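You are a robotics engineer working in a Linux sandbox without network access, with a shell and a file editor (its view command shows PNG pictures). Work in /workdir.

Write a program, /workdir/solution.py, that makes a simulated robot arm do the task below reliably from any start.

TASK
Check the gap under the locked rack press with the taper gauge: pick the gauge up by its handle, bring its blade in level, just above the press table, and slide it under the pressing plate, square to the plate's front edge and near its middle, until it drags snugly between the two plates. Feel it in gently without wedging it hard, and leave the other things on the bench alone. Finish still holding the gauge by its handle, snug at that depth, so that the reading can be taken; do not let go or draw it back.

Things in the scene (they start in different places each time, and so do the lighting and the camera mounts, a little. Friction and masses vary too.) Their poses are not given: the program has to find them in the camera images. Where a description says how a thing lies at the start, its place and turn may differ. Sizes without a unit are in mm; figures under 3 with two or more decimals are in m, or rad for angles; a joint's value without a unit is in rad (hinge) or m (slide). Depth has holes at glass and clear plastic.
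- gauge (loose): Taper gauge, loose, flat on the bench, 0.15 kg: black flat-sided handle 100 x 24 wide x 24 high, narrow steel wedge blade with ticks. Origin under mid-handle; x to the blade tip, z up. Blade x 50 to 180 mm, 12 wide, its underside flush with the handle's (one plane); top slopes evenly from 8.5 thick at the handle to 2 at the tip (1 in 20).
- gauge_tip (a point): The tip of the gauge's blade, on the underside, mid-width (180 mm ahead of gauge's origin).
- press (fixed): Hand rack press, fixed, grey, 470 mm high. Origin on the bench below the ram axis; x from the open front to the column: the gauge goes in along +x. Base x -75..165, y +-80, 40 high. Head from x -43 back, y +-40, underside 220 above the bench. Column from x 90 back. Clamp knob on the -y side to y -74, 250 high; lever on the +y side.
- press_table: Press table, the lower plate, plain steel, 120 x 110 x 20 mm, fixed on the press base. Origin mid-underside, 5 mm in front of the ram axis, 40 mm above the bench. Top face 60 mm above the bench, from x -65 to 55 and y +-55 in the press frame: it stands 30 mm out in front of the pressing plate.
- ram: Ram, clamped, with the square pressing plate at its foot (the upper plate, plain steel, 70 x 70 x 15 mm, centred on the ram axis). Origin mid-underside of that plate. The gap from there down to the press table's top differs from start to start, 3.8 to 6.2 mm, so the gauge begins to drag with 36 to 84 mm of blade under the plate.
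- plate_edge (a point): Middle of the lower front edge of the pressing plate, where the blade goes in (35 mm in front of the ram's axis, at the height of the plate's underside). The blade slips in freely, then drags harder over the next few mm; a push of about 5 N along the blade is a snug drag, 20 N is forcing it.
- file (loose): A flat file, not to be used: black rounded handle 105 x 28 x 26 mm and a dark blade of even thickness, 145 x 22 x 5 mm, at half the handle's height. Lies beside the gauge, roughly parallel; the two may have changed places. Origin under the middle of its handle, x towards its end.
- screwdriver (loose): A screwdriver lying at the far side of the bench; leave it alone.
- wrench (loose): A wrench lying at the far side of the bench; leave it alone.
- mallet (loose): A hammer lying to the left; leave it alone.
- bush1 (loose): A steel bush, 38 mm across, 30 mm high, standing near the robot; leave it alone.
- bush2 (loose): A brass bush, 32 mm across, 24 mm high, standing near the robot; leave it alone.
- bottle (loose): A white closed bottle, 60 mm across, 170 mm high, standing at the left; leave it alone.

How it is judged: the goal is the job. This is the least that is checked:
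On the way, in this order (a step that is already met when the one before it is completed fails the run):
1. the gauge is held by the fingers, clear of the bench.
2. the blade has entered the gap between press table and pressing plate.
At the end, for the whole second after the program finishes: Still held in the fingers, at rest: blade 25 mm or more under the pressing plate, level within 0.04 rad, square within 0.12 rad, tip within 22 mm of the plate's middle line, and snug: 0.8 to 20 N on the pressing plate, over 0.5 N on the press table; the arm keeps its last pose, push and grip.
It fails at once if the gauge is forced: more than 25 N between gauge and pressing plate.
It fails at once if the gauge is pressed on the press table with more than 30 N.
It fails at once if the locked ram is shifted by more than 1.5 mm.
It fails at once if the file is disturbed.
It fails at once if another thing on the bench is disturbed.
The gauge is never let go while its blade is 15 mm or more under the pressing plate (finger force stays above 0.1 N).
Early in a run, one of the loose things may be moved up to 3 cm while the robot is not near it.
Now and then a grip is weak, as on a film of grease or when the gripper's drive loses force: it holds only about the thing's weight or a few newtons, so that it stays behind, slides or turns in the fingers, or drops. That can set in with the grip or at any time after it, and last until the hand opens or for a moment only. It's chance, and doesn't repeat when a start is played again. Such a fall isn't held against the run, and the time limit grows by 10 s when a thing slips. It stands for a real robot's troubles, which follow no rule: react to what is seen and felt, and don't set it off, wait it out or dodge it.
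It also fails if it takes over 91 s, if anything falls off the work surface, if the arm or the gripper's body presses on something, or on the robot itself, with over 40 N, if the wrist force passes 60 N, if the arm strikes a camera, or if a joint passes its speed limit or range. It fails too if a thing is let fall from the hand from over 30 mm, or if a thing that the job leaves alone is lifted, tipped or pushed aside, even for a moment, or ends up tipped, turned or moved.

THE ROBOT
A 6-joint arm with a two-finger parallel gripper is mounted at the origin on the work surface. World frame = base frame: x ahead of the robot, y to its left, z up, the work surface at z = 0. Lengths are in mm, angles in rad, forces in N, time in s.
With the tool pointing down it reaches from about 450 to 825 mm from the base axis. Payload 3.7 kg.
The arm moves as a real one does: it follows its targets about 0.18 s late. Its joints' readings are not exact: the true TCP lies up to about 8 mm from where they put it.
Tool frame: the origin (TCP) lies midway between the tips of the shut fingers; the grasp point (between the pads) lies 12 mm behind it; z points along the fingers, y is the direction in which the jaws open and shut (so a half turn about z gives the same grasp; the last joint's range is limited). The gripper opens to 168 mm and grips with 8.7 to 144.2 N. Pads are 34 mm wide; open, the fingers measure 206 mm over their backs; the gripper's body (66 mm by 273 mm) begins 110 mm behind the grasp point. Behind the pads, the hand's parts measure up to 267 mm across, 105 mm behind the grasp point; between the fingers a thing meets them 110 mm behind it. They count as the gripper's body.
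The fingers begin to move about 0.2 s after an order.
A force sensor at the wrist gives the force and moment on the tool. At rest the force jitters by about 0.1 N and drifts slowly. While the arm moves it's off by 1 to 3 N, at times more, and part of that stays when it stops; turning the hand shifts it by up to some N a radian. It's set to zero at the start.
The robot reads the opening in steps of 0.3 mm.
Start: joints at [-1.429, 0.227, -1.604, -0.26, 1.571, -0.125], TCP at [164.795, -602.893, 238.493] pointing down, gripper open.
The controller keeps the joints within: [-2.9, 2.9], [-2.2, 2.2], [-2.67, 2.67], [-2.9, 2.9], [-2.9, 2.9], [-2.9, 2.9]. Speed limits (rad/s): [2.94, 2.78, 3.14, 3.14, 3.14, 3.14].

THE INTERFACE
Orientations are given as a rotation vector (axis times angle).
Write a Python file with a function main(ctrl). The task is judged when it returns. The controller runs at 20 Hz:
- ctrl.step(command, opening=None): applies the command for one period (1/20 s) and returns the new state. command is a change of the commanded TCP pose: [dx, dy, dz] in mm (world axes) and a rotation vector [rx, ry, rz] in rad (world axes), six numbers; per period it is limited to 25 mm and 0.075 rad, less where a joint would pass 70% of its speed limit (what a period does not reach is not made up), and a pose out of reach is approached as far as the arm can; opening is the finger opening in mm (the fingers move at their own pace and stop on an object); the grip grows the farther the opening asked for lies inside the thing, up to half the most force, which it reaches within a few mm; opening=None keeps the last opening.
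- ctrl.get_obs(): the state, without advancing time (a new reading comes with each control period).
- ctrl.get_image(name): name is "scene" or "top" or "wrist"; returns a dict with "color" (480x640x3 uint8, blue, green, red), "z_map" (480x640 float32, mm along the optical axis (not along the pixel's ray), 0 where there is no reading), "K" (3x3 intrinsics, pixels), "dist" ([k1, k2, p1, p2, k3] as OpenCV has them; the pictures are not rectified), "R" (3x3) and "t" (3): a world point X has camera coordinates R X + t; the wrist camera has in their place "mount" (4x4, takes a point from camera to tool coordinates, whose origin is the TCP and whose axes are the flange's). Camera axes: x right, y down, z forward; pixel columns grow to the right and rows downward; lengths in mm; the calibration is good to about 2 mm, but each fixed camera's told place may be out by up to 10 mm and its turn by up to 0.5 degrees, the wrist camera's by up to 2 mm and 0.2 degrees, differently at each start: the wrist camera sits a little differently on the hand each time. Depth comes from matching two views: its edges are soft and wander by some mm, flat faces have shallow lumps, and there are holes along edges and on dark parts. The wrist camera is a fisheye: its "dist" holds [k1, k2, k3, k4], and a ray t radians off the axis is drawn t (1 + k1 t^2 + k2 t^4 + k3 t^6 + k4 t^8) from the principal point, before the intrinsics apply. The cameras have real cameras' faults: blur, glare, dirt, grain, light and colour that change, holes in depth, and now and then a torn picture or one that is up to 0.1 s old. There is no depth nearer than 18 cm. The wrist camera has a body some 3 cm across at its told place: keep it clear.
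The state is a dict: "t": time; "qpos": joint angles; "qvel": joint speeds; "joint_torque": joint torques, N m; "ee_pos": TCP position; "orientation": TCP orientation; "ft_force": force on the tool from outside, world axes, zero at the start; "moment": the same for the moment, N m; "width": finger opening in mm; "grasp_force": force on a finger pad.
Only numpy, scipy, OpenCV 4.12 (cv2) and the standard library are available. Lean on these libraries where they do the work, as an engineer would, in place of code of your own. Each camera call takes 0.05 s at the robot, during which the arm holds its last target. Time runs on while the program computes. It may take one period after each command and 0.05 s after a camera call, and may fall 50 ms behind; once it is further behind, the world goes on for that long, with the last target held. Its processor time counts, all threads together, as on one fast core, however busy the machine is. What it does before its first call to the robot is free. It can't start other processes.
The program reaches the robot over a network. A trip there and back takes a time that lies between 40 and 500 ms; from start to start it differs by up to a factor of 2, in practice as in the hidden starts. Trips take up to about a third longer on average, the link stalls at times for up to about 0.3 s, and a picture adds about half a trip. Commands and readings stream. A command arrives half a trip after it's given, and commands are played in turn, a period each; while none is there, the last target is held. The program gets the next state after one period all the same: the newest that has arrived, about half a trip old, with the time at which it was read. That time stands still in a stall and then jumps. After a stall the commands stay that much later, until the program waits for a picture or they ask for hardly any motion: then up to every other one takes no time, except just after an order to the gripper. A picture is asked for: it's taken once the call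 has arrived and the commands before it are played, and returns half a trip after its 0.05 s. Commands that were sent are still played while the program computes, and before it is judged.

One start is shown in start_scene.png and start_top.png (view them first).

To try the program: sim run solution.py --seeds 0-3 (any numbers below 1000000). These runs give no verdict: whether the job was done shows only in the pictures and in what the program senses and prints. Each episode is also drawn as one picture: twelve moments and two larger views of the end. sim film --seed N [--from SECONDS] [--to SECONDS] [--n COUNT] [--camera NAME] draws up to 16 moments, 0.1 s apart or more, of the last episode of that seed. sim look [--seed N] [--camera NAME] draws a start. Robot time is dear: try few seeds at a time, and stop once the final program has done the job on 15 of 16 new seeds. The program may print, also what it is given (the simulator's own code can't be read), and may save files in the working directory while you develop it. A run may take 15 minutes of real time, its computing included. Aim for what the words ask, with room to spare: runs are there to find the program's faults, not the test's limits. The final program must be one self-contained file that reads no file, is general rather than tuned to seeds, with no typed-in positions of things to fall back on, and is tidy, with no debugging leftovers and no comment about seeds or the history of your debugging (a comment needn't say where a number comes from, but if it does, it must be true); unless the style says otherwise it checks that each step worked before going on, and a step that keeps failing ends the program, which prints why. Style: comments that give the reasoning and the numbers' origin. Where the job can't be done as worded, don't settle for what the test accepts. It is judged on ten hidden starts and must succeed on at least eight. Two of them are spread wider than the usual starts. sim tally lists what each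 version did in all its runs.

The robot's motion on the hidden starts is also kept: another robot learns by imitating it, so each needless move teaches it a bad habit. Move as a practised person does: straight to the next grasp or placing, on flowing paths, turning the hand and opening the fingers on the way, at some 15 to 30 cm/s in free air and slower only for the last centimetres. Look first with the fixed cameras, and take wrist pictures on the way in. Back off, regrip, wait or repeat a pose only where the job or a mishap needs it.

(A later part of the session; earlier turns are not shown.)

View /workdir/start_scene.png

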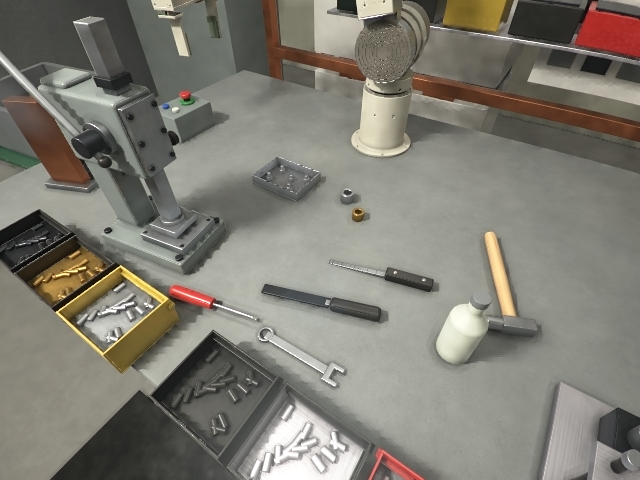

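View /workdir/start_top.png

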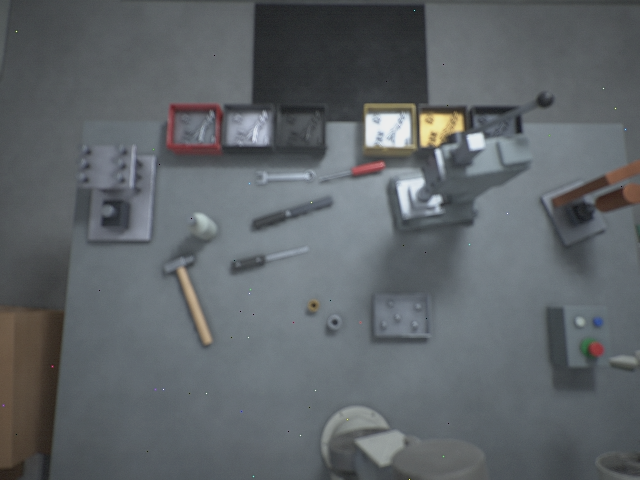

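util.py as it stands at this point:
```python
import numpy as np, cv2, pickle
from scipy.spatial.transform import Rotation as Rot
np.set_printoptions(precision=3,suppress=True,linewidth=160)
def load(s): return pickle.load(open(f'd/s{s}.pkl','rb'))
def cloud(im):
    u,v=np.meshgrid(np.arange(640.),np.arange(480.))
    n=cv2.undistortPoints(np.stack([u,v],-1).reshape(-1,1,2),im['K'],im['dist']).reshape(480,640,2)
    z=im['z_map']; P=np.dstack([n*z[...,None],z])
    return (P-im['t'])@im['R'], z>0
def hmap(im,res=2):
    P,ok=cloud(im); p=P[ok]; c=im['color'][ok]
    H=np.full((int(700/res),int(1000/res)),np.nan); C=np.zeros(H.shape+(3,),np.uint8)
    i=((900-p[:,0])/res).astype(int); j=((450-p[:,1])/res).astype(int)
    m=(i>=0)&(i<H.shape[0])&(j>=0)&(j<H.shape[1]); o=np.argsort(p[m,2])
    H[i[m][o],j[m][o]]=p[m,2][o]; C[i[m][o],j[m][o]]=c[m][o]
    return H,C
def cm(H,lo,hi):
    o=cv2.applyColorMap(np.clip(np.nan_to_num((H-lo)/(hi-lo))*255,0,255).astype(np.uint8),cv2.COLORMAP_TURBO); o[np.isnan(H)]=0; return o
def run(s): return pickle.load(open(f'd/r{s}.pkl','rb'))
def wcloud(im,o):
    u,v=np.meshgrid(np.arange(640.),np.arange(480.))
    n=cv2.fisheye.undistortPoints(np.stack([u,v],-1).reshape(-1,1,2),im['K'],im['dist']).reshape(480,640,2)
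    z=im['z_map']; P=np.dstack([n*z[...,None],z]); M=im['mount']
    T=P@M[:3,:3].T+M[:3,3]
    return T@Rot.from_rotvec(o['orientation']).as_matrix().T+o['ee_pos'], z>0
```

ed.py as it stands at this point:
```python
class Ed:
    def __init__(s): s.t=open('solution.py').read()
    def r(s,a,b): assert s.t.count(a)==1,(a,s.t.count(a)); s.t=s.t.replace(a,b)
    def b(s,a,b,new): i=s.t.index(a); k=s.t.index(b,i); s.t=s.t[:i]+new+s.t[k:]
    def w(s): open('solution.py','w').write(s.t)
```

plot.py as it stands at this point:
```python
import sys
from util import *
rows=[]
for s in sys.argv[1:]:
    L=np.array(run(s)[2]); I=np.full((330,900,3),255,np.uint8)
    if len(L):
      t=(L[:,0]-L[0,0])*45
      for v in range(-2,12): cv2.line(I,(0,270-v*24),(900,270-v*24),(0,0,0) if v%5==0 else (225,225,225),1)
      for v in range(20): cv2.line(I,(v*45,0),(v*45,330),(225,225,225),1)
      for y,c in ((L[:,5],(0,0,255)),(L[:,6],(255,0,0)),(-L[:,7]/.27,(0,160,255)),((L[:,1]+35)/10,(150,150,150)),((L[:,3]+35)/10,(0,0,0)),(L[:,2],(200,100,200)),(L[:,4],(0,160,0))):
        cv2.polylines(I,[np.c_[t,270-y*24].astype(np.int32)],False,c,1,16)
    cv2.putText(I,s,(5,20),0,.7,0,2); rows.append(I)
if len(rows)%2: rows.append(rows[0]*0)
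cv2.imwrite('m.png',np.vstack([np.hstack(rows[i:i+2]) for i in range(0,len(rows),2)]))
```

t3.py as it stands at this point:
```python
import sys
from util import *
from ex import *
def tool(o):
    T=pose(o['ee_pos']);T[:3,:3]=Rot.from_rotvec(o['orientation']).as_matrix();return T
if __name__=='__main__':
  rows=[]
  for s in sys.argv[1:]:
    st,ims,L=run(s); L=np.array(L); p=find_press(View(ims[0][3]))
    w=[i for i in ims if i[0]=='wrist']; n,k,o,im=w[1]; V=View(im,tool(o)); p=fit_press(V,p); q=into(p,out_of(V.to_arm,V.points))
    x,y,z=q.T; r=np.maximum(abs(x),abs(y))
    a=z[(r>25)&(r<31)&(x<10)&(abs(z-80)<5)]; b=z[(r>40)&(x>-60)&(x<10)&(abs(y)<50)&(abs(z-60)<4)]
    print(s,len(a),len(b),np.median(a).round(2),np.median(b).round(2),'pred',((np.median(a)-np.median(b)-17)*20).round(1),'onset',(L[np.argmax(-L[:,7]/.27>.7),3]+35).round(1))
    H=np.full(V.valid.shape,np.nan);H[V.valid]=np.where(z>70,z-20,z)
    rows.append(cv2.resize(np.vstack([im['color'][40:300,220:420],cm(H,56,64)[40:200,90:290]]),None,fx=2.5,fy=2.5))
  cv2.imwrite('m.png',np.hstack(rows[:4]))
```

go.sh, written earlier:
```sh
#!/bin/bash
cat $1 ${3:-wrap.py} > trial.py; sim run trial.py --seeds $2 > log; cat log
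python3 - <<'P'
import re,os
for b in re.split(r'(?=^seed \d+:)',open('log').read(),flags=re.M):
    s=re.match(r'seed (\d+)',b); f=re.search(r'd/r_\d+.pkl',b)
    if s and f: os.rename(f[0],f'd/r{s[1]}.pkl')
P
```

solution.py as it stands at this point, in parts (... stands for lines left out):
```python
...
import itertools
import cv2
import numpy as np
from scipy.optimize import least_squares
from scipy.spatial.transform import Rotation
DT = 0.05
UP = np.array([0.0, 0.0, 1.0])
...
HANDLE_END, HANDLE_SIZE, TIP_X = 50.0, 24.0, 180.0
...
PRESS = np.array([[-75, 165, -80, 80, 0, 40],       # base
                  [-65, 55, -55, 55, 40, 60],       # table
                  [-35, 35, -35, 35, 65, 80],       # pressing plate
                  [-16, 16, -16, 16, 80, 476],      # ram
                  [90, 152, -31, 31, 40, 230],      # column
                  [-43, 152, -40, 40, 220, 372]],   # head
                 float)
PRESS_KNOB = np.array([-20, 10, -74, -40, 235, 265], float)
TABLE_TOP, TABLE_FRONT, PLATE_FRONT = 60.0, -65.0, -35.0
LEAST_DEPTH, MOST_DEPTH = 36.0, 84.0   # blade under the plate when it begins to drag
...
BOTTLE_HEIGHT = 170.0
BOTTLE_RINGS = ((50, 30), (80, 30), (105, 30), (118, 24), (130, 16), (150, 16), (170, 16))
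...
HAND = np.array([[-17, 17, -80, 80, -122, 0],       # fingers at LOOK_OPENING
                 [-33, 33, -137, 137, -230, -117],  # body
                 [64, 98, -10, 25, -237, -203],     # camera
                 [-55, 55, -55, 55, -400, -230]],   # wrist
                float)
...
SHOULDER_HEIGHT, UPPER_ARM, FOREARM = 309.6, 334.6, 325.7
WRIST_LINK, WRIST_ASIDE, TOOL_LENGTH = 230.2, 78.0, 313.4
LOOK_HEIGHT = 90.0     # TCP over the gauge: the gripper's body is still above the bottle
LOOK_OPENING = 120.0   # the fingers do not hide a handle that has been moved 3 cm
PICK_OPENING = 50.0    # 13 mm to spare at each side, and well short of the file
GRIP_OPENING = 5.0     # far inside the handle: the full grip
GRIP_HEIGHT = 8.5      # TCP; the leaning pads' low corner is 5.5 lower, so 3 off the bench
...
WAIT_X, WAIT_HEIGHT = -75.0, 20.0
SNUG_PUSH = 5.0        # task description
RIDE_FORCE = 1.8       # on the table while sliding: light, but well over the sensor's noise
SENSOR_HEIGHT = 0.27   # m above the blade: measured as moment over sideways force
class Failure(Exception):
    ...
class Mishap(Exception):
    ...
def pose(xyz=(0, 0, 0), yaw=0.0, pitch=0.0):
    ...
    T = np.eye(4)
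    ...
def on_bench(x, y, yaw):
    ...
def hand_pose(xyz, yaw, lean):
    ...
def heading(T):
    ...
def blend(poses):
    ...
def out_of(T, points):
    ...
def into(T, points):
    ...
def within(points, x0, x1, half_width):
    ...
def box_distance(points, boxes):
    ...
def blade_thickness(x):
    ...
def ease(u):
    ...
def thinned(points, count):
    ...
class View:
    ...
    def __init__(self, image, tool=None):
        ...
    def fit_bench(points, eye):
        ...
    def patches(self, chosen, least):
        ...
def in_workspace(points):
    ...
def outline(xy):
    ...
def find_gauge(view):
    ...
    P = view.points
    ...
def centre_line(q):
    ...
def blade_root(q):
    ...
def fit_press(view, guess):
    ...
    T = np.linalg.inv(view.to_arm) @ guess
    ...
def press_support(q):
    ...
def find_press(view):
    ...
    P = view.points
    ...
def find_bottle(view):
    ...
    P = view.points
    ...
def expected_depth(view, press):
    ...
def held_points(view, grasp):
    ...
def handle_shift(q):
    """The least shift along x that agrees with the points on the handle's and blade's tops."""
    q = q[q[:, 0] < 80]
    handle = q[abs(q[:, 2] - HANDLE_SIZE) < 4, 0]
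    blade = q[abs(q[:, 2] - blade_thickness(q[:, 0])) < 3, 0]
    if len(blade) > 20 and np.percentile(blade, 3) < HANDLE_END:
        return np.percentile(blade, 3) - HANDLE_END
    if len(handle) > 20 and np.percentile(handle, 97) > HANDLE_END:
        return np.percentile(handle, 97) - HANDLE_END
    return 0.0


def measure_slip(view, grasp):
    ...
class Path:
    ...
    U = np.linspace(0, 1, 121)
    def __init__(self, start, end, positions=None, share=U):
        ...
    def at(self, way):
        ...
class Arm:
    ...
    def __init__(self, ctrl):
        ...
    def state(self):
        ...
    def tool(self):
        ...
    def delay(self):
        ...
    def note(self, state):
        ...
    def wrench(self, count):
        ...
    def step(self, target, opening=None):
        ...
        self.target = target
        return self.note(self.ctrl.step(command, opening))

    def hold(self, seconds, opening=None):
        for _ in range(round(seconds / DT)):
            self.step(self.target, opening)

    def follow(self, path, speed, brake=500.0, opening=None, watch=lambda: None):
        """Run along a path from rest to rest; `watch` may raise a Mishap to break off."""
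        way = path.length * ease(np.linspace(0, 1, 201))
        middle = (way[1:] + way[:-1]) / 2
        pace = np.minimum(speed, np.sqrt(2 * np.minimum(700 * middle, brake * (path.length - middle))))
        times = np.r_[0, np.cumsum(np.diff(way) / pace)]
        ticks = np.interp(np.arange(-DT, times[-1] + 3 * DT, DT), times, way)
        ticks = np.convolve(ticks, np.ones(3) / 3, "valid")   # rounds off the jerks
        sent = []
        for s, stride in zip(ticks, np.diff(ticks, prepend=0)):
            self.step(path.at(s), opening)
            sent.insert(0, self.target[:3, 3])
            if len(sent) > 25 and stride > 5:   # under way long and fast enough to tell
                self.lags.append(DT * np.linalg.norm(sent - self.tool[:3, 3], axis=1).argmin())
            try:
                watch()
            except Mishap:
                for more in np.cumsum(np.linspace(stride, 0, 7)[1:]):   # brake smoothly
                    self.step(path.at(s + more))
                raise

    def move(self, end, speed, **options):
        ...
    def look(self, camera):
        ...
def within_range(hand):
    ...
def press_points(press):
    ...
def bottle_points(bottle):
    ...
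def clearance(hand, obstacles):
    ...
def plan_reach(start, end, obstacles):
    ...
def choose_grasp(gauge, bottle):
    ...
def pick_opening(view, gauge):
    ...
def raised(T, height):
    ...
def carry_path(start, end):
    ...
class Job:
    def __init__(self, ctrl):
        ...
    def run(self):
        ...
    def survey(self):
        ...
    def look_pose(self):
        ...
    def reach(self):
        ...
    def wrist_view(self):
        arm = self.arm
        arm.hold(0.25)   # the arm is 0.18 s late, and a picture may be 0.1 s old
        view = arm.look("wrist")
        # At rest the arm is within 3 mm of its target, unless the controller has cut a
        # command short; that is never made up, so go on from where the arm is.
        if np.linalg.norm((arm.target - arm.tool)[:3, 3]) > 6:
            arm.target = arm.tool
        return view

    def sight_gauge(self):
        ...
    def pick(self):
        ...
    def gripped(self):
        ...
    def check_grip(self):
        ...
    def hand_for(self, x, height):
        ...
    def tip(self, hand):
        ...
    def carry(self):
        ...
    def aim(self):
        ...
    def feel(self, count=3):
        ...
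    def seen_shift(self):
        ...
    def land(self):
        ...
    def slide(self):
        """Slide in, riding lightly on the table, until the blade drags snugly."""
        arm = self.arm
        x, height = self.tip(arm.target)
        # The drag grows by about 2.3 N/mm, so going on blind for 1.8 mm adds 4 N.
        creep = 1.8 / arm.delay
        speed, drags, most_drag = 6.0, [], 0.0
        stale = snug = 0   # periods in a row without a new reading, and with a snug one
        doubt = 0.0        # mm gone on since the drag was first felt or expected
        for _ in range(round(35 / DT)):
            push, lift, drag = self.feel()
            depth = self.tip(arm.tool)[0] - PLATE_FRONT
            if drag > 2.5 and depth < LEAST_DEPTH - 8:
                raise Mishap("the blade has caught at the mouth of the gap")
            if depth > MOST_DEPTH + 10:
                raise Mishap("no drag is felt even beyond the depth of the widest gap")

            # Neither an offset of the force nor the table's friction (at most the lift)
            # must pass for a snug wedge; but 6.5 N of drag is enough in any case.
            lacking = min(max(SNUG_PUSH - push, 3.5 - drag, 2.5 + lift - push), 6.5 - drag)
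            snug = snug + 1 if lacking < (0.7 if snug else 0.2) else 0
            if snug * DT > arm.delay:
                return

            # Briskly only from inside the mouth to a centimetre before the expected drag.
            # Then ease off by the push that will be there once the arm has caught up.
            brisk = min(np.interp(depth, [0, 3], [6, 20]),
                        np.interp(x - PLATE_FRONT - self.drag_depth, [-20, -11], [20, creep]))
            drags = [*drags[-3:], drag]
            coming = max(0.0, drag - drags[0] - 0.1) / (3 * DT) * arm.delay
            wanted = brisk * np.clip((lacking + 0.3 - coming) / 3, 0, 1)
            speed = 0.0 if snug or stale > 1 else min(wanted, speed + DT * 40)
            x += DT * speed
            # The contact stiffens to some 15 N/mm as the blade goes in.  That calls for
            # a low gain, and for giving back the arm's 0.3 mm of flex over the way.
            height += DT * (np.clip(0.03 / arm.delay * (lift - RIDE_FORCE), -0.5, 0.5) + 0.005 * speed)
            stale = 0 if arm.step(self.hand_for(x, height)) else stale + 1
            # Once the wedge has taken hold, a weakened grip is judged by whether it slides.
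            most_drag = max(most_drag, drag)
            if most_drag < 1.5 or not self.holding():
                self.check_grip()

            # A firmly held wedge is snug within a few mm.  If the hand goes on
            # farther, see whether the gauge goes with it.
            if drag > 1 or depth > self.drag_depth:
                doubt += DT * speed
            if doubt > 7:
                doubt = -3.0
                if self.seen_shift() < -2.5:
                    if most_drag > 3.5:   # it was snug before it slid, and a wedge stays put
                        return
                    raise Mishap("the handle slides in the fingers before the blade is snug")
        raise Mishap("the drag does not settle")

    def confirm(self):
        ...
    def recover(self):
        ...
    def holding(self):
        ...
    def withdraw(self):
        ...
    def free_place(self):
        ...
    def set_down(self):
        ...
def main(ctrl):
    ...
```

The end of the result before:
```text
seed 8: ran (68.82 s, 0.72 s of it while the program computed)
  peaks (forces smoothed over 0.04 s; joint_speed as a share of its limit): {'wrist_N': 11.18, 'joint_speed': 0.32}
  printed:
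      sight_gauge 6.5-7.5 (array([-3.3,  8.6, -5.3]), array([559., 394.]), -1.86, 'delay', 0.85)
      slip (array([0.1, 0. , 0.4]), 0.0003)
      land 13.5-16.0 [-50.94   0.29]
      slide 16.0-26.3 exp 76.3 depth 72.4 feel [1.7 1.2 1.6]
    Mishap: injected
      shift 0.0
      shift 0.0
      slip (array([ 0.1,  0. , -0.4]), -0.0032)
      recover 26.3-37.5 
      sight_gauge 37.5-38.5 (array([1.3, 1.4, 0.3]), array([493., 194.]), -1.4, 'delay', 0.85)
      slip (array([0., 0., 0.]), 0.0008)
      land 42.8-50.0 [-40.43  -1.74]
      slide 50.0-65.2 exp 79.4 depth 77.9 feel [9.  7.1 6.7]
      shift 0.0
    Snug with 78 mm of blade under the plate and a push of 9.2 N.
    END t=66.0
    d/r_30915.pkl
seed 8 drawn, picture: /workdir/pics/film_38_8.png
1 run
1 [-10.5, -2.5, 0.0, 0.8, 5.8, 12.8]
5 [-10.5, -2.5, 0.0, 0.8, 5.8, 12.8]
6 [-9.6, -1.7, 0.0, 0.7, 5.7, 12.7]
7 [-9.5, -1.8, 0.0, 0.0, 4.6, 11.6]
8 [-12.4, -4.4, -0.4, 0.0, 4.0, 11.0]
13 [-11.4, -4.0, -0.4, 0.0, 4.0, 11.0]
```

```bash
cd /workdir; python3 -c "
from util import *
np.set_printoptions(threshold=99999)
L=np.array(run(8)[2]); L[:,7]/=-.27; print(L[L[:,0]>42][::6].round(2))
"
```

```text
[[ 43.6  -56.7    1.47 -72.44  18.67   1.03  -0.03   0.19]
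 [ 43.89 -54.9    0.72 -60.97   6.7   -0.5   -0.74  -0.06]
 [ 44.19 -53.1   -0.03 -56.65   3.03   0.51   0.06   0.04]
 [ 44.49 -51.3   -0.67 -55.06   2.32   0.36  -0.43   0.03]
 [ 44.81 -49.5   -0.81 -53.05   1.38  -0.01   0.28  -0.02]
 [ 45.11 -47.7   -0.96 -51.24   0.62  -0.34   0.33   0.  ]
 [ 45.36 -45.9   -1.1  -49.74   0.46  -0.32  -0.04  -0.  ]
 [ 45.7  -44.1   -1.24 -47.69   0.28  -0.01  -0.02  -0.01]
 [ 45.99 -42.3   -1.38 -45.95   0.13  -0.44   0.43   0.02]
 [ 46.25 -41.    -1.52 -44.39   0.01  -0.12   0.09  -0.01]
 [ 46.6  -41.    -1.66 -42.29  -0.15   0.21   0.37  -0.  ]
 [ 46.87 -41.    -1.8  -40.75  -0.28  -0.07   0.33  -0.07]
 [ 47.13 -41.    -1.94 -40.5   -0.42   0.07   0.36   0.  ]
 [ 47.51 -41.    -2.09 -40.5   -0.6    0.09   0.31  -0.02]
 [ 47.81 -41.    -2.23 -40.5   -0.74   0.23   0.12  -0.01]
 [ 48.07 -41.    -2.37 -40.5   -0.86   0.06   0.22   0.02]
 [ 48.4  -41.    -2.51 -40.43  -1.01   0.18   0.13  -0.01]
 [ 48.67 -41.    -2.65 -40.43  -1.15   0.12   0.03   0.01]
 [ 48.99 -41.    -2.79 -40.43  -1.29   0.04   0.07  -0.02]
 [ 49.3  -41.    -2.93 -40.43  -1.43   0.06   0.26  -0.02]
 [ 49.59 -41.    -3.07 -40.43  -1.59   0.14   0.06  -0.  ]
 [ 49.91 -41.    -3.21 -40.43  -1.7    0.52   0.64  -0.2 ]
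 [ 50.14 -40.1   -3.26 -40.43  -1.8    0.59   1.24  -0.36]
 [ 50.43 -38.3   -3.26 -40.43  -1.92   1.3    2.06  -0.41]
 [ 50.74 -36.5   -3.25 -40.19  -2.     1.8    2.3   -0.43]
 [ 51.02 -34.7   -3.23 -38.53  -2.04   1.51   2.26  -0.49]
 [ 51.36 -32.9   -3.22 -36.39  -2.11   1.88   3.02  -0.56]
 [ 51.66 -31.09  -3.19 -34.63  -2.17   2.22   3.26  -0.62]
 [ 51.96 -27.81  -3.16 -32.85  -2.21   2.23   4.    -0.63]
 [ 52.26 -22.25  -3.11 -31.04  -2.14   1.76   3.74  -0.55]
 [ 52.52 -16.25  -3.06 -28.68  -2.06   1.87   3.47  -0.44]
 [ 52.86 -10.25  -3.01 -23.19  -1.98   1.98   2.96  -0.35]
 [ 53.13  -4.25  -2.97 -17.74  -1.91   0.97   2.39  -0.28]
 [ 53.46   1.75  -2.94 -11.26  -1.76   0.85   2.02  -0.16]
 [ 53.76   7.75  -2.91  -5.24  -1.56  -0.78   0.1   -0.  ]
 [ 54.06  13.75  -2.9    0.72  -1.64   0.27   0.97  -0.04]
 [ 54.32  19.75  -2.88   6.04  -1.66   0.32   1.39  -0.04]
 [ 54.63  25.71  -2.85  12.21  -1.67   0.82   1.54  -0.02]
 [ 54.93  29.78  -2.83  18.21  -1.66   1.07   2.32   0.03]
 [ 55.26  31.95  -2.82  24.71  -1.64   1.58   2.59   0.11]
 [ 55.55  33.11  -2.8   29.31  -1.62   0.9    2.3    0.13]
 [ 55.86  33.78  -2.79  31.97  -1.6    1.44   2.6    0.18]
 [ 56.16  34.42  -2.78  33.42  -1.59   1.3    2.65   0.18]
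 [ 56.38  35.05  -2.77  34.09  -1.58   1.19   2.52   0.18]
 [ 56.74  35.47  -2.76  34.88  -1.57   1.08   2.17   0.17]
 [ 57.06  36.1   -2.75  35.5   -1.56   0.59   1.97   0.16]
 [ 57.33  36.74  -2.75  35.91  -1.55   0.61   1.73   0.15]
 [ 57.66  37.37  -2.75  36.6   -1.54   0.36   1.59   0.14]
 [ 57.95  38.01  -2.75  37.22  -1.53   0.12   1.17   0.12]
 [ 58.22  38.65  -2.75  37.71  -1.55   0.49   1.34   0.14]
 [ 58.52  39.28  -2.75  38.34  -1.56   0.85   1.71   0.25]
 [ 58.85  39.92  -2.75  39.02  -1.58   1.23   1.81   0.64]
 [ 59.16  40.51  -2.74  39.6   -1.6    2.17   2.41   1.25]
 [ 59.42  40.89  -2.73  40.09  -1.61   2.92   3.     1.92]
 [ 59.71  41.08  -2.72  40.64  -1.62   3.81   3.57   2.79]
 [ 60.04  41.26  -2.69  41.1   -1.62   4.89   4.27   3.66]
 [ 60.31  41.38  -2.66  41.13  -1.71   6.23   5.55   4.21]
 [ 60.66  41.87  -2.63  41.36  -1.67   5.63   4.67   4.28]
 [ 60.9   42.07  -2.59  41.36  -1.69   5.85   5.25   4.33]
 [ 61.25  42.47  -2.56  41.85  -1.66   5.3    3.62   4.37]
 [ 61.55  42.52  -2.54  41.86  -1.75   7.     5.39   5.05]
 [ 61.86  42.71  -2.5   42.28  -1.71   5.83   4.09   4.87]
 [ 62.08  42.8   -2.48  42.3   -1.73   6.27   4.32   5.04]
 [ 62.45  42.91  -2.45  42.36  -1.77   6.66   4.98   5.02]
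 [ 62.76  43.06  -2.41  42.43  -1.78   7.43   5.26   5.54]
 [ 62.98  43.16  -2.38  42.54  -1.78   6.7    4.8    5.15]
 [ 63.36  43.27  -2.34  42.62  -1.79   7.14   5.11   5.37]
 [ 63.65  43.41  -2.31  42.68  -1.81   7.66   5.78   5.91]
 [ 63.92  43.57  -2.27  42.78  -1.81   7.2    5.34   5.74]
 [ 64.25  43.6   -2.23  42.8   -1.85   8.18   6.1    6.25]
 [ 64.54  43.65  -2.18  42.9   -1.86   8.48   6.24   6.44]
 [ 64.86  43.65  -2.14  42.9   -1.88   8.76   6.51   6.56]
 [ 65.14  43.65  -2.08  42.9   -1.9    8.99   7.04   6.67]]
```

```bash
cd /workdir; python3 - <<'E'
from ed import Ed
e=Ed()
e.r("arm.hold(0.25)   # the arm is 0.18 s late, and a picture may be 0.1 s old","arm.hold(0.4)   # the arm is 0.18 s late and must settle, and a picture may be 0.1 s old")
e.r("brake=500.0","brake=420.0")
e.b("            # Neither an offset of the force","            snug = snug + 1",'''            # Neither an offset of the force nor the table's friction (measured: 0.5 to
            # 0.8 of the lift) must pass for a snug wedge; 5.5 N of drag is always enough.
            lacking = min(max(SNUG_PUSH - push, 3.5 - drag, 2.7 + 0.8 * lift - push), 5.5 - drag)
''')
e.b("    if len(blade) > 20 and np.percentile(blade, 3)","    if len(handle) > 20",'''    # The blade's first 2.5 mm or more are lost in the soft edge of the handle.
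    if len(blade) > 20 and np.percentile(blade, 3) - 2.5 < HANDLE_END:
        return np.percentile(blade, 3) - 2.5 - HANDLE_END
''')
e.w()
E
awk 'length>104{print FILENAME": "FNR": "length}' solution.py; sed -n '/^def choose_grasp/,$p' solution.py; ./go.sh solution.py 20-25; python3 plot.py 20 21 22 23 24 25
```

View /workdir/m.png

```text
solution.py: 556: 106
solution.py: 932: 105
def choose_grasp(gauge, bottle):
    """The hand's pose in the gauge's frame.

    The pads go on the front of the handle, near the centre of mass.  An upright hand
    would there run its camera into the press's head at full depth; leaning back by
    0.33 keeps it 20 mm off.  A bottle close behind the handle asks for less lean, and
    then for a slight twist, which the closing jaws take out again.
    """
    obstacles = bottle_points(bottle)
    options = []
    for twist in (0, 0.07, -0.07, 0.14, -0.14, 0.21, -0.21):
        for along, lean in ((32, 0.33), (35, 0.28)):
            grasp = hand_pose((along, 0, GRIP_HEIGHT), twist, lean)
            if within_range(gauge @ grasp):
                options.append((min(clearance(gauge @ grasp, obstacles), 10), grasp))
    if not options:
        raise Failure("the gauge lies beyond the range of the joints")
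    room, grasp = max(options, key=lambda option: option[0])
    if room < 2:
        raise Failure("the bottle leaves the hand no room at the gauge")
    return grasp


def pick_opening(view, gauge):
    """The usual opening, or less if a neighbour lies where a 19 mm thick finger would land."""
    q = into(gauge, out_of(view.to_arm, view.points))
    beside = within(q, 5, 60, 60) & (abs(q[:, 1]) > 20) & (q[:, 2] > 4) & (q[:, 2] < 45)
    if beside.sum() < 20:
        return PICK_OPENING
    free = np.percentile(abs(q[beside, 1]), 5)
    return float(np.clip(2 * (free - 19 - 5), HANDLE_SIZE + 8, PICK_OPENING))


def raised(T, height):
    return pose(UP * height) @ T


def carry_path(start, end):
    """One curve, upright at its lower end: sideways only when 35 mm above that end."""
    rising = end[2, 3] > start[2, 3]
    u = Path.U if rising else 1 - Path.U
    across, up = ease((u - 0.18) / 0.82), 1 - (1 - np.minimum(u / 0.55, 1)) ** 2
    shares = np.c_[across, across, up] if rising else 1 - np.c_[across, across, up]
    return Path(start, end, start[:3, 3] + shares * (end - start)[:3, 3], shares[:, 0])


# ---------------------------------------------------------------- the job

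class Job:
    def __init__(self, ctrl):
        self.arm = Arm(ctrl)
        self.gauge = None        # where it lies, or lay, on the bench
        self.press = None
        self.bottle = None
        self.bench_view = None   # the wrist picture in which the gauge was measured
        self.grasp = None        # the hand's pose in the gauge's frame
        self.last_held = None    # the hand's pose when the gauge was last felt in it
        self.drag_depth = None   # where the drag is expected
        self.tare = None         # force and moment with the gauge hanging free

    def run(self):
        self.survey()
        self.reach()
        for tries_left in (2, 1, 0):
            try:
                self.pick()
                self.carry()
                self.aim()
                self.land()
                self.slide()
                return self.confirm()
            except Mishap as mishap:
                print(f"Mishap: {mishap}")
                if not tries_left:
                    raise Failure("three tries went wrong") from mishap
                self.recover()

    # -- finding and picking up

    def survey(self):
        """Rough places from both fixed cameras; their errors are independent, so average."""
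        for _ in range(3):
            views = [self.arm.look("scene"), self.arm.look("top")]
            gauges, presses, bottles = ([found for found in map(find, views) if found is not None]
                                        for find in (find_gauge, find_press, find_bottle))
            if gauges and presses:
                self.gauge, self.press = blend(gauges), blend(presses)
                self.bottle = np.mean(bottles, axis=0) if bottles else None
                return
        raise Failure(f"the fixed cameras do not show the {'press' if gauges else 'gauge'}")

    def look_pose(self):
        return raised(self.gauge @ choose_grasp(self.gauge, None), LOOK_HEIGHT - GRIP_HEIGHT)

    def reach(self):
        obstacles = np.vstack([press_points(self.press), bottle_points(self.bottle)])
        path = plan_reach(self.arm.target, self.look_pose(), obstacles)
        self.arm.follow(path, 290, opening=LOOK_OPENING)

    def wrist_view(self):
        arm = self.arm
        arm.hold(0.4)   # the arm is 0.18 s late and must settle, and a picture may be 0.1 s old
        view = arm.look("wrist")
        # At rest the arm is within 3 mm of its target, unless the controller has cut a
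        # command short; that is never made up, so go on from where the arm is.
        if np.linalg.norm((arm.target - arm.tool)[:3, 3]) > 6:
            arm.target = arm.tool
        return view

    def sight_gauge(self):
        """Measure the gauge from above, going after it if it is not below the hand."""
        for search_camera in ("scene", "top", "scene", "top"):
            self.bench_view = self.wrist_view()
            gauge = find_gauge(self.bench_view)
            if gauge is None:
                gauge = find_gauge(self.arm.look(search_camera))
            elif np.linalg.norm((gauge - self.gauge)[:2, 3]) < 50:
                self.gauge = gauge
                return
            if gauge is not None:
                self.gauge = gauge
                self.reach()
        raise Failure("the gauge is not to be seen lying flat on the bench")

    def pick(self):
        arm = self.arm
        self.sight_gauge()
        grasp = choose_grasp(self.gauge, None)
        if clearance(self.gauge @ grasp, bottle_points(self.bottle)) < 45:
            # So near, it matters whether the bottle has been moved since the survey.
            bottle = find_bottle(arm.look("scene"))
            self.bottle = self.bottle if bottle is None else bottle
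            grasp = choose_grasp(self.gauge, self.bottle)
        # At this pace the fingers have narrowed before they are down among the tools.
        arm.follow(carry_path(arm.target, self.gauge @ grasp), 140, brake=160,
                   opening=pick_opening(self.bench_view, self.gauge))
        for _ in range(40):
            arm.step(arm.target, GRIP_OPENING)
            if self.gripped():
                break
        # The flat pads have squared and centred the handle; its pitch is the bench's.
        held = np.linalg.inv(self.gauge) @ arm.tool
        x, y = held[:2, 3]
        self.gauge = self.gauge @ on_bench(x, y, heading(held)) @ pose((-x, 0, 0))
        self.grasp = np.linalg.inv(self.gauge) @ arm.tool
        self.last_held = arm.tool
        self.check_grip()

    def gripped(self):
        """The fingers are a handle's width apart and press with half the usual 72 N or more."""
        state = self.arm.state
        return abs(state["width"] - HANDLE_SIZE) < 2 and state["grasp_force"] > 36

    def check_grip(self):
        if not (self.holding() and self.gripped()):
            state = self.arm.state
            raise Mishap(f"poor grip: {state['width']:.1f} mm, {state['grasp_force']:.1f} N")

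    # -- at the press

    def hand_for(self, x, height):
        """Hand pose with the blade level and square, its tip at x, `height` over the table.

        The tilt of the press's frame is an error of the hand's angle and not of its
        course, so the tip moves level in the arm's frame.
        """
        T = self.press @ pose((WAIT_X - TIP_X, 0, TABLE_TOP)) @ self.grasp
        return pose(self.press[:3, 0] * [1, 1, 0] * (x - WAIT_X) + UP * height) @ T

    def tip(self, hand):
        """The inverse of `hand_for`: the tip's x and height for a pose of the hand."""
        tip = np.linalg.inv(self.grasp) @ [TIP_X, 0, 0, 1]
        shift = ((hand - self.hand_for(0, 0)) @ tip)[:3]
        return shift[:2] @ self.press[:2, 0], shift[2]

    def carry(self):
        path = carry_path(self.arm.target, self.hand_for(WAIT_X, WAIT_HEIGHT))
        self.arm.follow(path, 220, watch=self.check_grip)

    def aim(self):
        """One picture gives both the press and the gauge as it now sits in the fingers."""
        for _ in range(3):
            view = self.wrist_view()
            self.check_grip()
            press, slip = fit_press(view, self.press), measure_slip(view, self.grasp)
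            if press is not None and slip is not None:
                break
        if slip is None:
            raise Mishap("the blade is not where it should be in the hand")
        # A firmly held gauge measures within about 0.01 rad and 2.5 mm.
        if abs(slip[2, 0]) > 0.03 or abs(slip[:3, 3]).max() > 6:
            raise Mishap("the gauge has slipped in the fingers")
        if press is None:
            raise Failure("the wrist camera does not show the press")
        self.press, self.grasp = press, np.linalg.inv(slip) @ self.grasp
        self.drag_depth = expected_depth(view, press)

    def feel(self, count=3):
        """Push along the blade, lift from the table, and the wedge's drag, in N.

        The drag comes from the nose-down moment, which is ten times quieter than the
        force.  The table's lift and its friction nearly cancel in it, so it stays
        about zero until the blade's top meets the plate.
        """
        force, moment = (self.arm.wrench(count) - self.tare) @ self.press[:3, :3]
        return -force[0], force[2], moment[1] / SENSOR_HEIGHT

    def seen_shift(self):
        """How far the gauge has slid forward in the fingers, by a fresh wrist picture."""
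        return handle_shift(held_points(self.arm.look("wrist"), self.grasp))

    def land(self):
        """Come in just above the table's 30 mm ledge and sink until the blade brushes it."""
        arm = self.arm
        self.tare = arm.wrench(1)
        # The arm stands a millimetre or so off its target.
        level = self.tip(arm.target)[1] - self.tip(arm.tool)[1]
        x, height = TABLE_FRONT + 8, level + 2.5
        arm.move(self.hand_for(x, height), 80, brake=200)
        tared = False
        while height > level - 4:
            # The touch is felt one delay late: 0.4 mm more is 2 N at the tip's 5 N/mm.
            height -= DT * (2.5 if height > level + 0.3 else 0.4 / arm.delay)
            x = min(x + DT * 6, PLATE_FRONT - 6)
            arm.step(self.hand_for(x, height))
            self.check_grip()
            if not tared and self.tip(arm.tool)[1] < 1.8:
                self.tare, tared = arm.wrench(5), True   # slow by now, and still free
            _, lift, drag = self.feel()
            if tared and (lift > 1.2 or (lift > 0.5 and drag < -0.2)):
                return
        raise Mishap("the blade does not bear on the press table where it should")

    def slide(self):
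        """Slide in, riding lightly on the table, until the blade drags snugly."""
        arm = self.arm
        x, height = self.tip(arm.target)
        # The drag grows by about 2.3 N/mm, so going on blind for 1.8 mm adds 4 N.
        creep = 1.8 / arm.delay
        speed, drags, most_drag = 6.0, [], 0.0
        stale = snug = 0   # periods in a row without a new reading, and with a snug one
        doubt = 0.0        # mm gone on since the drag was first felt or expected
        for _ in range(round(35 / DT)):
            push, lift, drag = self.feel()
            depth = self.tip(arm.tool)[0] - PLATE_FRONT
            if drag > 2.5 and depth < LEAST_DEPTH - 8:
                raise Mishap("the blade has caught at the mouth of the gap")
            if depth > MOST_DEPTH + 10:
                raise Mishap("no drag is felt even beyond the depth of the widest gap")

            # Neither an offset of the force nor the table's friction (measured: 0.5 to
            # 0.8 of the lift) must pass for a snug wedge; 5.5 N of drag is always enough.
            lacking = min(max(SNUG_PUSH - push, 3.5 - drag, 2.7 + 0.8 * lift - push), 5.5 - drag)
            snug = snug + 1 if lacking < (0.7 if snug else 0.2) else 0
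            if snug * DT > arm.delay:
                return

            # Briskly only from inside the mouth to a centimetre before the expected drag.
            # Then ease off by the push that will be there once the arm has caught up.
            brisk = min(np.interp(depth, [0, 3], [6, 20]),
                        np.interp(x - PLATE_FRONT - self.drag_depth, [-20, -11], [20, creep]))
            drags = [*drags[-3:], drag]
            coming = max(0.0, drag - drags[0] - 0.1) / (3 * DT) * arm.delay
            wanted = brisk * np.clip((lacking + 0.3 - coming) / 3, 0, 1)
            speed = 0.0 if snug or stale > 1 else min(wanted, speed + DT * 40)
            x += DT * speed
            # The contact stiffens to some 15 N/mm as the blade goes in.  That calls for
            # a low gain, and for giving back the arm's 0.3 mm of flex over the way.
            height += DT * (np.clip(0.03 / arm.delay * (lift - RIDE_FORCE), -0.5, 0.5) + 0.005 * speed)
            stale = 0 if arm.step(self.hand_for(x, height)) else stale + 1
            # Once the wedge has taken hold, a weakened grip is judged by whether it slides.
            most_drag = max(most_drag, drag)
            if most_drag < 1.5 or not self.holding():
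                self.check_grip()

            # A firmly held wedge is snug within a few mm.  If the hand goes on
            # farther, see whether the gauge goes with it.
            if drag > 1 or depth > self.drag_depth:
                doubt += DT * speed
            if doubt > 7:
                doubt = -3.0
                if self.seen_shift() < -2.5:
                    if most_drag > 3.5:   # it was snug before it slid, and a wedge stays put
                        return
                    raise Mishap("the handle slides in the fingers before the blade is snug")
        raise Mishap("the drag does not settle")

    def confirm(self):
        """At rest: see that the pads are still on the handle, and report."""
        shift = self.seen_shift()
        if not self.holding() or shift < -20:   # the pads' middle is 22 from the handle's end
            raise Mishap("the fingers are no longer on the handle")
        push, _, drag = self.feel(1)
        depth = self.tip(self.arm.tool)[0] - PLATE_FRONT + shift
        if drag < 2:
            print("The grip has eased since the blade went snug; holding it where it is wedged.")
        print(f"Snug with {depth:.0f} mm of blade under the plate and a push of {push:.1f} N.")

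    # -- after a mishap

    def recover(self):
        """Get the gauge flat on the bench and the open hand above it, for a fresh grip."""
        arm = self.arm
        if self.tare is not None:   # the blade has come in over the table
            self.withdraw()
            self.tare = None
        if self.holding():
            self.set_down()
        if self.holding():
            arm.hold(0.4, HANDLE_SIZE + 8)   # the fingers take 0.2 s to start
        else:   # look for it where it was last felt
            gauge = self.last_held @ np.linalg.inv(self.grasp)
            self.gauge = on_bench(*gauge[:2, 3], heading(gauge))
        arm.follow(carry_path(arm.target, self.look_pose()), 200)
        arm.hold(0.5, LOOK_OPENING)

    def holding(self):
        held = self.arm.state["width"] > GRIP_OPENING + 4
        if held:
            self.last_held = self.arm.tool
        return held

    def withdraw(self):
        """Draw the blade straight out, until its tip is 25 mm clear of the press's base."""
        arm = self.arm
        start, height = self.tip(arm.target)

        if start - PLATE_FRONT > self.drag_depth - 8:
            # It may be wedged harder than a weak grip can pull, and the fingers would
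            # then run off the handle's end.  So see first that it follows a short pull.
            before = self.seen_shift()
            start -= 12
            arm.move(self.hand_for(start, height), 10)
            if self.seen_shift() - before > 8:
                arm.move(self.hand_for(start + 2, height), 5)   # end the pull
                raise Failure("the grip is too weak to push the wedged gauge in or draw it out")
        x = np.linspace(start, PRESS[0, 0] - 25, len(Path.U))
        # Rise at half the taper, so that the blade rubs on neither plate.
        heights = height + np.minimum((start - x) / 40, 1.5)
        poses = np.array([self.hand_for(*place) for place in zip(x, heights)])
        arm.follow(Path(arm.target, poses[-1], poses[:, :3, 3]), 50, watch=self.holding)

    def free_place(self):
        """The nearest place on the way back to where the gauge lay with bare bench under it."""
        points = out_of(self.bench_view.to_arm, self.bench_view.points)
        own = within(into(self.gauge, points), -60, 190, 20)
        things = thinned(points[(self.bench_view.points[:, 2] > 4) & (points[:, 2] < 55) & ~own], 4000)
        seen = thinned(points, 20000)
        here = np.linalg.inv(self.gauge) @ self.arm.target @ np.linalg.inv(self.grasp)
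        for share in np.linspace(1, 0.1, 10):
            place = self.gauge @ on_bench(*share * here[:2, 3], share * heading(here))
            q, s = into(place, things), into(place, seen)
            blocked = within(q, -70, 200, 25) | within(q, 0, 65, 60)   # gauge, open fingers
            covered = np.histogram(s[abs(s[:, 1]) < 12, 0], np.arange(-60, 191, 25))[0].min()
            if blocked.sum() < 3 and covered > 5:
                return place
        return self.gauge

    def set_down(self):
        """Lay the gauge down; the bench itself turns a drooping blade level again."""
        arm = self.arm
        # The handle may have sunk in the fingers, at most by the 15 mm that they overlap it.
        slip = measure_slip(self.wrist_view(), self.grasp)
        if not self.holding():
            return
        under_pads = np.array([self.grasp[0, 3], 0, 0])
        sunk = 15 if slip is None else np.clip(-out_of(slip, under_pads)[2], 0, 15)
        self.gauge = self.free_place()
        rest = self.gauge @ self.grasp
        if arm.target[2, 3] > rest[2, 3] + sunk + 2:
            arm.follow(carry_path(arm.target, raised(rest, sunk + 2)), 120, brake=80, watch=self.holding)
        # The rest by feel; the sensor reads -1.5 N with the gauge hanging.
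        while arm.target[2, 3] > rest[2, 3] and arm.wrench(3)[0, 2] < 4:
            arm.step(raised(arm.target, -DT * 1.5 / arm.delay))


def main(ctrl):
    try:
        Job(ctrl).run()
    except Failure as failure:
        print(f"Stopped: {failure}.")
seed 20: ran (26.59 s, 0.53 s of it while the program computed)
  peaks (forces smoothed over 0.04 s; joint_speed as a share of its limit): {'wrist_N': 8.29, 'joint_speed': 0.29}
  printed:
      sight_gauge 6.1-7.0 (array([24.5, -4.4, -5.9]), array([558., 340.]), -1.56, 'delay', 0.65)
      slip (array([0.1, 0. , 1.3]), 0.0024)
      land 12.4-15.9 [-43.91  -0.43]
      slide 15.9-23.3 exp 57.7 depth 51.2 feel [4.7 2.6 3.4]
      shift 0.7
    Snug with 52 mm of blade under the plate and a push of 4.8 N.
    END t=23.9
    d/r_25053.pkl
seed 21: ran (26.72 s, 0.44 s of it while the program computed)
  peaks (forces smoothed over 0.04 s; joint_speed as a share of its limit): {'wrist_N': 8.65, 'joint_speed': 0.33}
  printed:
      sight_gauge 5.8-6.8 (array([32. ,  4.9, -7.8]), array([619., 297.]), -1.28, 'delay', 0.55)
      slip (array([0. , 0. , 1.6]), -0.0001)
      land 11.4-13.6 [-51.74   0.17]
      slide 13.6-23.5 exp 68.0 depth 66.2 feel [5.8 2.4 4.7]
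      shift 0.0
    Snug with 66 mm of blade under the plate and a push of 5.8 N.
    END t=24.0
    d/r_2273.pkl
seed 22: ran (24.56 s, 0.5 s of it while the program computed)
  peaks (forces smoothed over 0.04 s; joint_speed as a share of its limit): {'wrist_N': 7.75, 'joint_speed': 0.33}
  printed:
      sight_gauge 5.5-6.4 (array([ 5.4, 21.3, -8.8]), array([666., 271.]), -1.83, 'delay', 0.45)
      slip (array([1., 0., 1.]), -0.0001)
      land 11.1-13.7 [-48.99   0.19]
      slide 13.7-21.5 exp 60.4 depth 55.5 feel [6.9 5.3 3.9]
      shift 0.6
    Snug with 56 mm of blade under the plate and a push of 6.9 N.
    END t=22.0
    d/r_58378.pkl
seed 23: ran (25.95 s, 0.43 s of it while the program computed)
  peaks (forces smoothed over 0.04 s; joint_speed as a share of its limit): {'wrist_N': 7.87, 'joint_speed': 0.28}
  printed:
      sight_gauge 5.3-6.2 (array([27.3,  1.1, -5.8]), array([609., 327.]), -1.22, 'delay', 0.45)
      slip (array([-0.5,  0. ,  1.2]), 0.0037)
      land 11.2-14.2 [-47.32  -0.23]
      slide 14.2-22.9 exp 67.4 depth 66.7 feel [6.2 1.9 5.8]
      shift -0.0
    Snug with 67 mm of blade under the plate and a push of 6.2 N.
    END t=23.4
    d/r_39435.pkl
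seed 24: ran (28.04 s, 0.34 s of it while the program computed)
  peaks (forces smoothed over 0.04 s; joint_speed as a share of its limit): {'wrist_N': 8.52, 'joint_speed': 0.31}
  printed:
      sight_gauge 5.5-6.5 (array([ 39.7, -20.8,  -5.8]), array([400., 339.]), -1.27, 'delay', 0.6)
      slip (array([-2.3,  0. ,  0.5]), 0.0006)
      land 12.2-14.9 [-4.937e+01  1.000e-02]
      slide 14.9-24.7 exp 64.9 depth 61.5 feel [7.  5.7 3.5]
      shift -0.1
    Snug with 61 mm of blade under the plate and a push of 7.1 N.
    END t=25.4
    d/r_51922.pkl
seed 25: ran (25.84 s, 0.47 s of it while the program computed)
  peaks (forces smoothed over 0.04 s; joint_speed as a share of its limit): {'wrist_N': 7.67, 'joint_speed': 0.32}
  printed:
      sight_gauge 5.4-6.5 (array([15.8, 16. , -6.2]), array([502., 269.]), -1.6, 'delay', 0.6)
      slip (array([-0.5,  0. ,  1.3]), 0.0036)
      land 11.9-15.0 [-46.26  -0.32]
      slide 15.0-22.5 exp 36.4 depth 32.6 feel [5.9 4.3 3.5]
      shift 0.0
    Snug with 33 mm of blade under the plate and a push of 5.9 N.
    END t=23.1
    d/r_57538.pkl
seed 20 drawn, picture: /workdir/pics/film_44_20.png
seed 21 drawn, picture: /workdir/pics/film_44_21.png
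seed 22 drawn, picture: /workdir/pics/film_44_22.png
seed 23 drawn, picture: /workdir/pics/film_44_23.png
seed 24 drawn, picture: /workdir/pics/film_44_24.png
seed 25 drawn, picture: /workdir/pics/film_44_25.png
6 run
```

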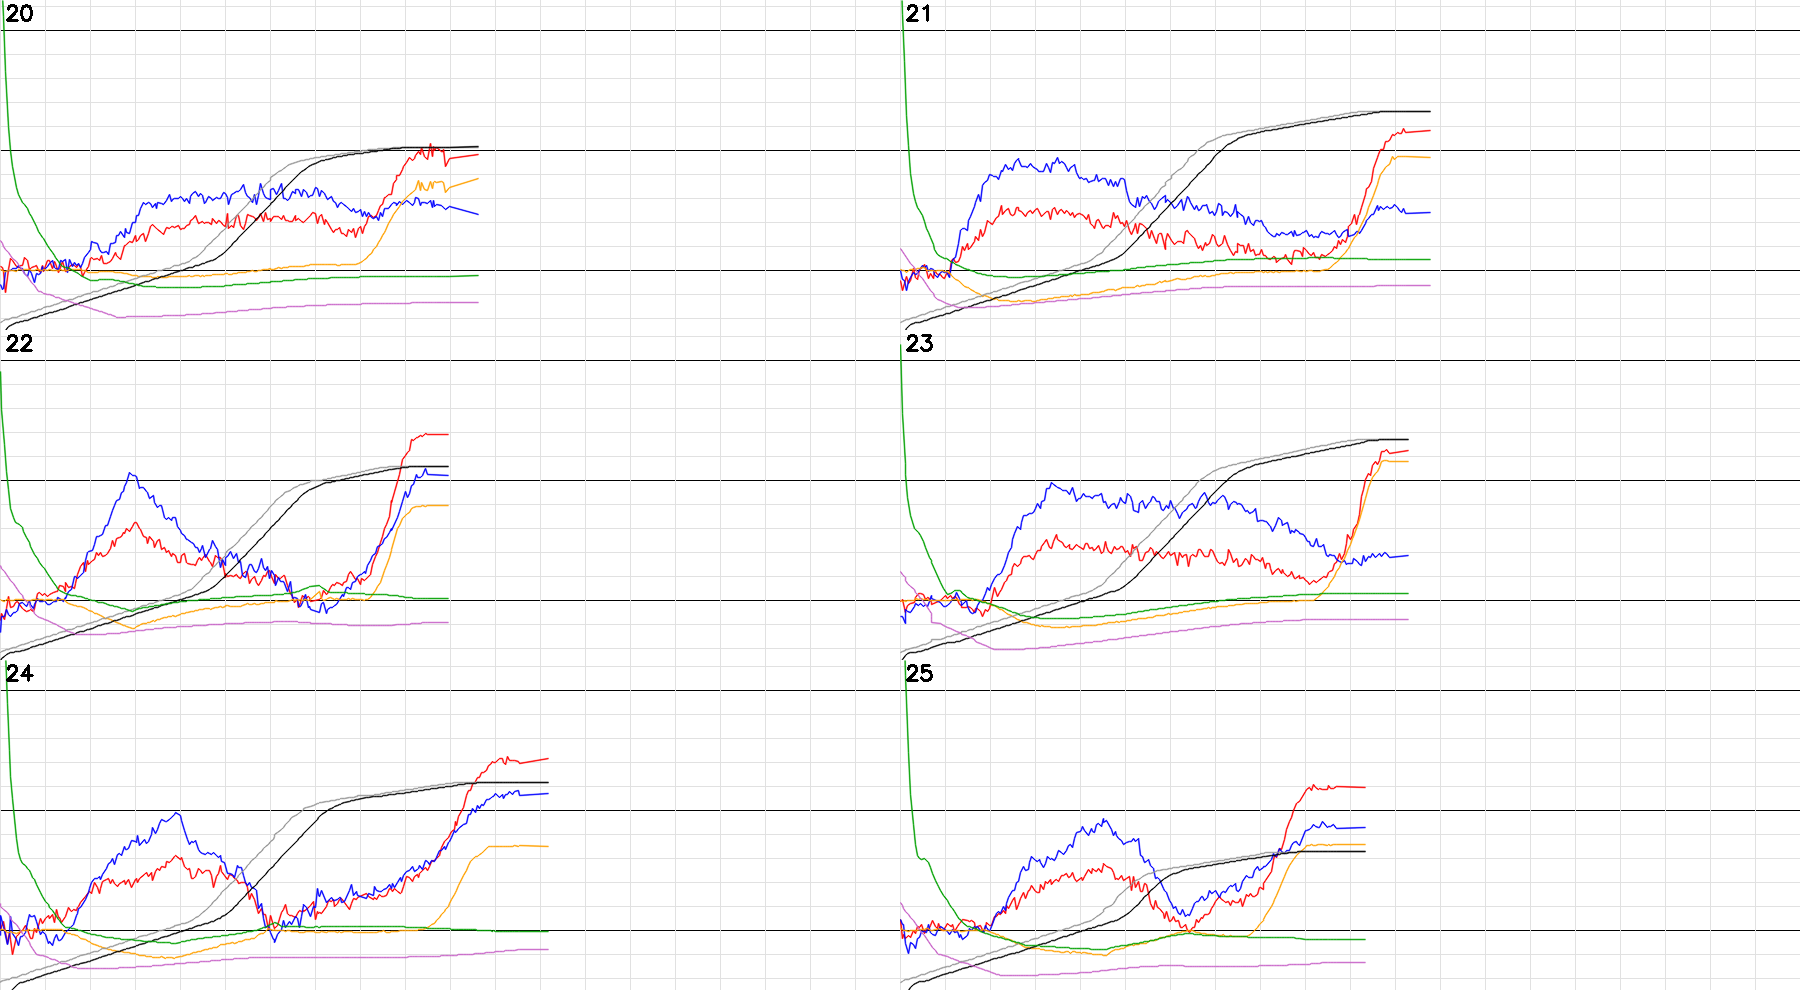

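```bash
cd /workdir; wc -l solution.py; python3 - <<'E'
from util import *
from solution import *
from t3 import tool
rows=[]
for s in (20,21,22,23,24,25,8):
    st,ims,L=run(s); w=[i for i in ims if i[0]=='wrist']; p=find_press(View(ims[1][3]))
    n,k,o,im=w[-2]; V=View(im,tool(o)); p=fit_press(V,p); q=into(p,out_of(V.to_arm,V.points))
    face=np.median(q[within(q,-45,-28,25)&(abs(q[:,2]-72)<4),0]); m=within(q,-260,-55,25); tip=np.percentile(q[m&(q[:,2]>80),0],99.8); he=np.percentile(q[m&(q[:,2]>q[m,2].max()-60)&(q[:,2]>np.median(q[within(q,-190,-180,25)&(q[:,2]>70),2])+11),0],99)
    n,k,o,im=w[-1]; V=View(im,tool(o)); p2=fit_press(V,p); W=out_of(V.to_arm,V.points); q=into(p2,W)
    h2=np.percentile(q[within(q,-200,-60,8)&(abs(q[:,2]-84)<4),0],99); b=q[within(q,h2+6,-42,12)&(q[:,2]>62.8)&(q[:,2]<71)]
    print(s,'face %.1f tip-handle %.1f | end: depth seen %.1f believed %.1f press moved %s y %.1f pitch %.3f'%(face,tip-he,h2+165,L[-1][3]+35,(np.linalg.inv(p)@p2)[:3,3].round(1),np.median(b[:,1]),np.polyfit(b[:,0],b[:,2],1)[0]+.05),'yaw %.3f'%heading(np.linalg.inv(p2)@tool(o)),'dM last s',np.ptp([x[2]['moment'] for x in st[-20:]],axis=0).max().round(3), 'cam x %.0f'%into(p2,(tool(o)@im['mount'])[:3,3])[0])
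    c=im['color'][110:310,250:390].astype(float); rows.append(cv2.resize(np.clip(c*110/c.mean(),0,255).astype(np.uint8),None,fx=2,fy=2,interpolation=2))
cv2.imwrite('m.png',np.hstack(rows))
E
```

View /workdir/m.png

```text
942 solution.py
20 face -35.6 tip-handle 132.6 | end: depth seen 53.2 believed 51.3 press moved [-1.1 -0.5  0.1] y 2.6 pitch 0.003 yaw -0.010 dM last s 0.103 cam x -127
21 face -35.6 tip-handle 133.1 | end: depth seen 67.7 believed 66.2 press moved [-1.6 -0.9  0.1] y 4.5 pitch -0.002 yaw -0.003 dM last s 0.012 cam x -111
22 face -35.7 tip-handle 132.1 | end: depth seen 57.7 believed 55.5 press moved [-1.6 -0.   0.1] y 2.4 pitch -0.001 yaw -0.002 dM last s 0.017 cam x -123
23 face -35.3 tip-handle 132.2 | end: depth seen 66.6 believed 66.7 press moved [-1.2 -2.2  0.5] y 3.8 pitch -0.002 yaw 0.001 dM last s 0.014 cam x -111
24 face -35.5 tip-handle 132.0 | end: depth seen 61.7 believed 61.5 press moved [-1.6 -1.   0.4] y 5.0 pitch 0.003 yaw -0.006 dM last s 0.016 cam x -114
25 face -35.7 tip-handle 132.8 | end: depth seen 33.1 believed 32.6 press moved [-1.  -1.6  0.2] y 6.0 pitch 0.008 yaw -0.007 dM last s 0.013 cam x -146
8 face -35.4 tip-handle 129.2 | end: depth seen 78.8 believed 77.9 press moved [-0.8 -1.6 -0.9] y 3.5 pitch -0.003 yaw 0.005 dM last s 0.012 cam x -100
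```

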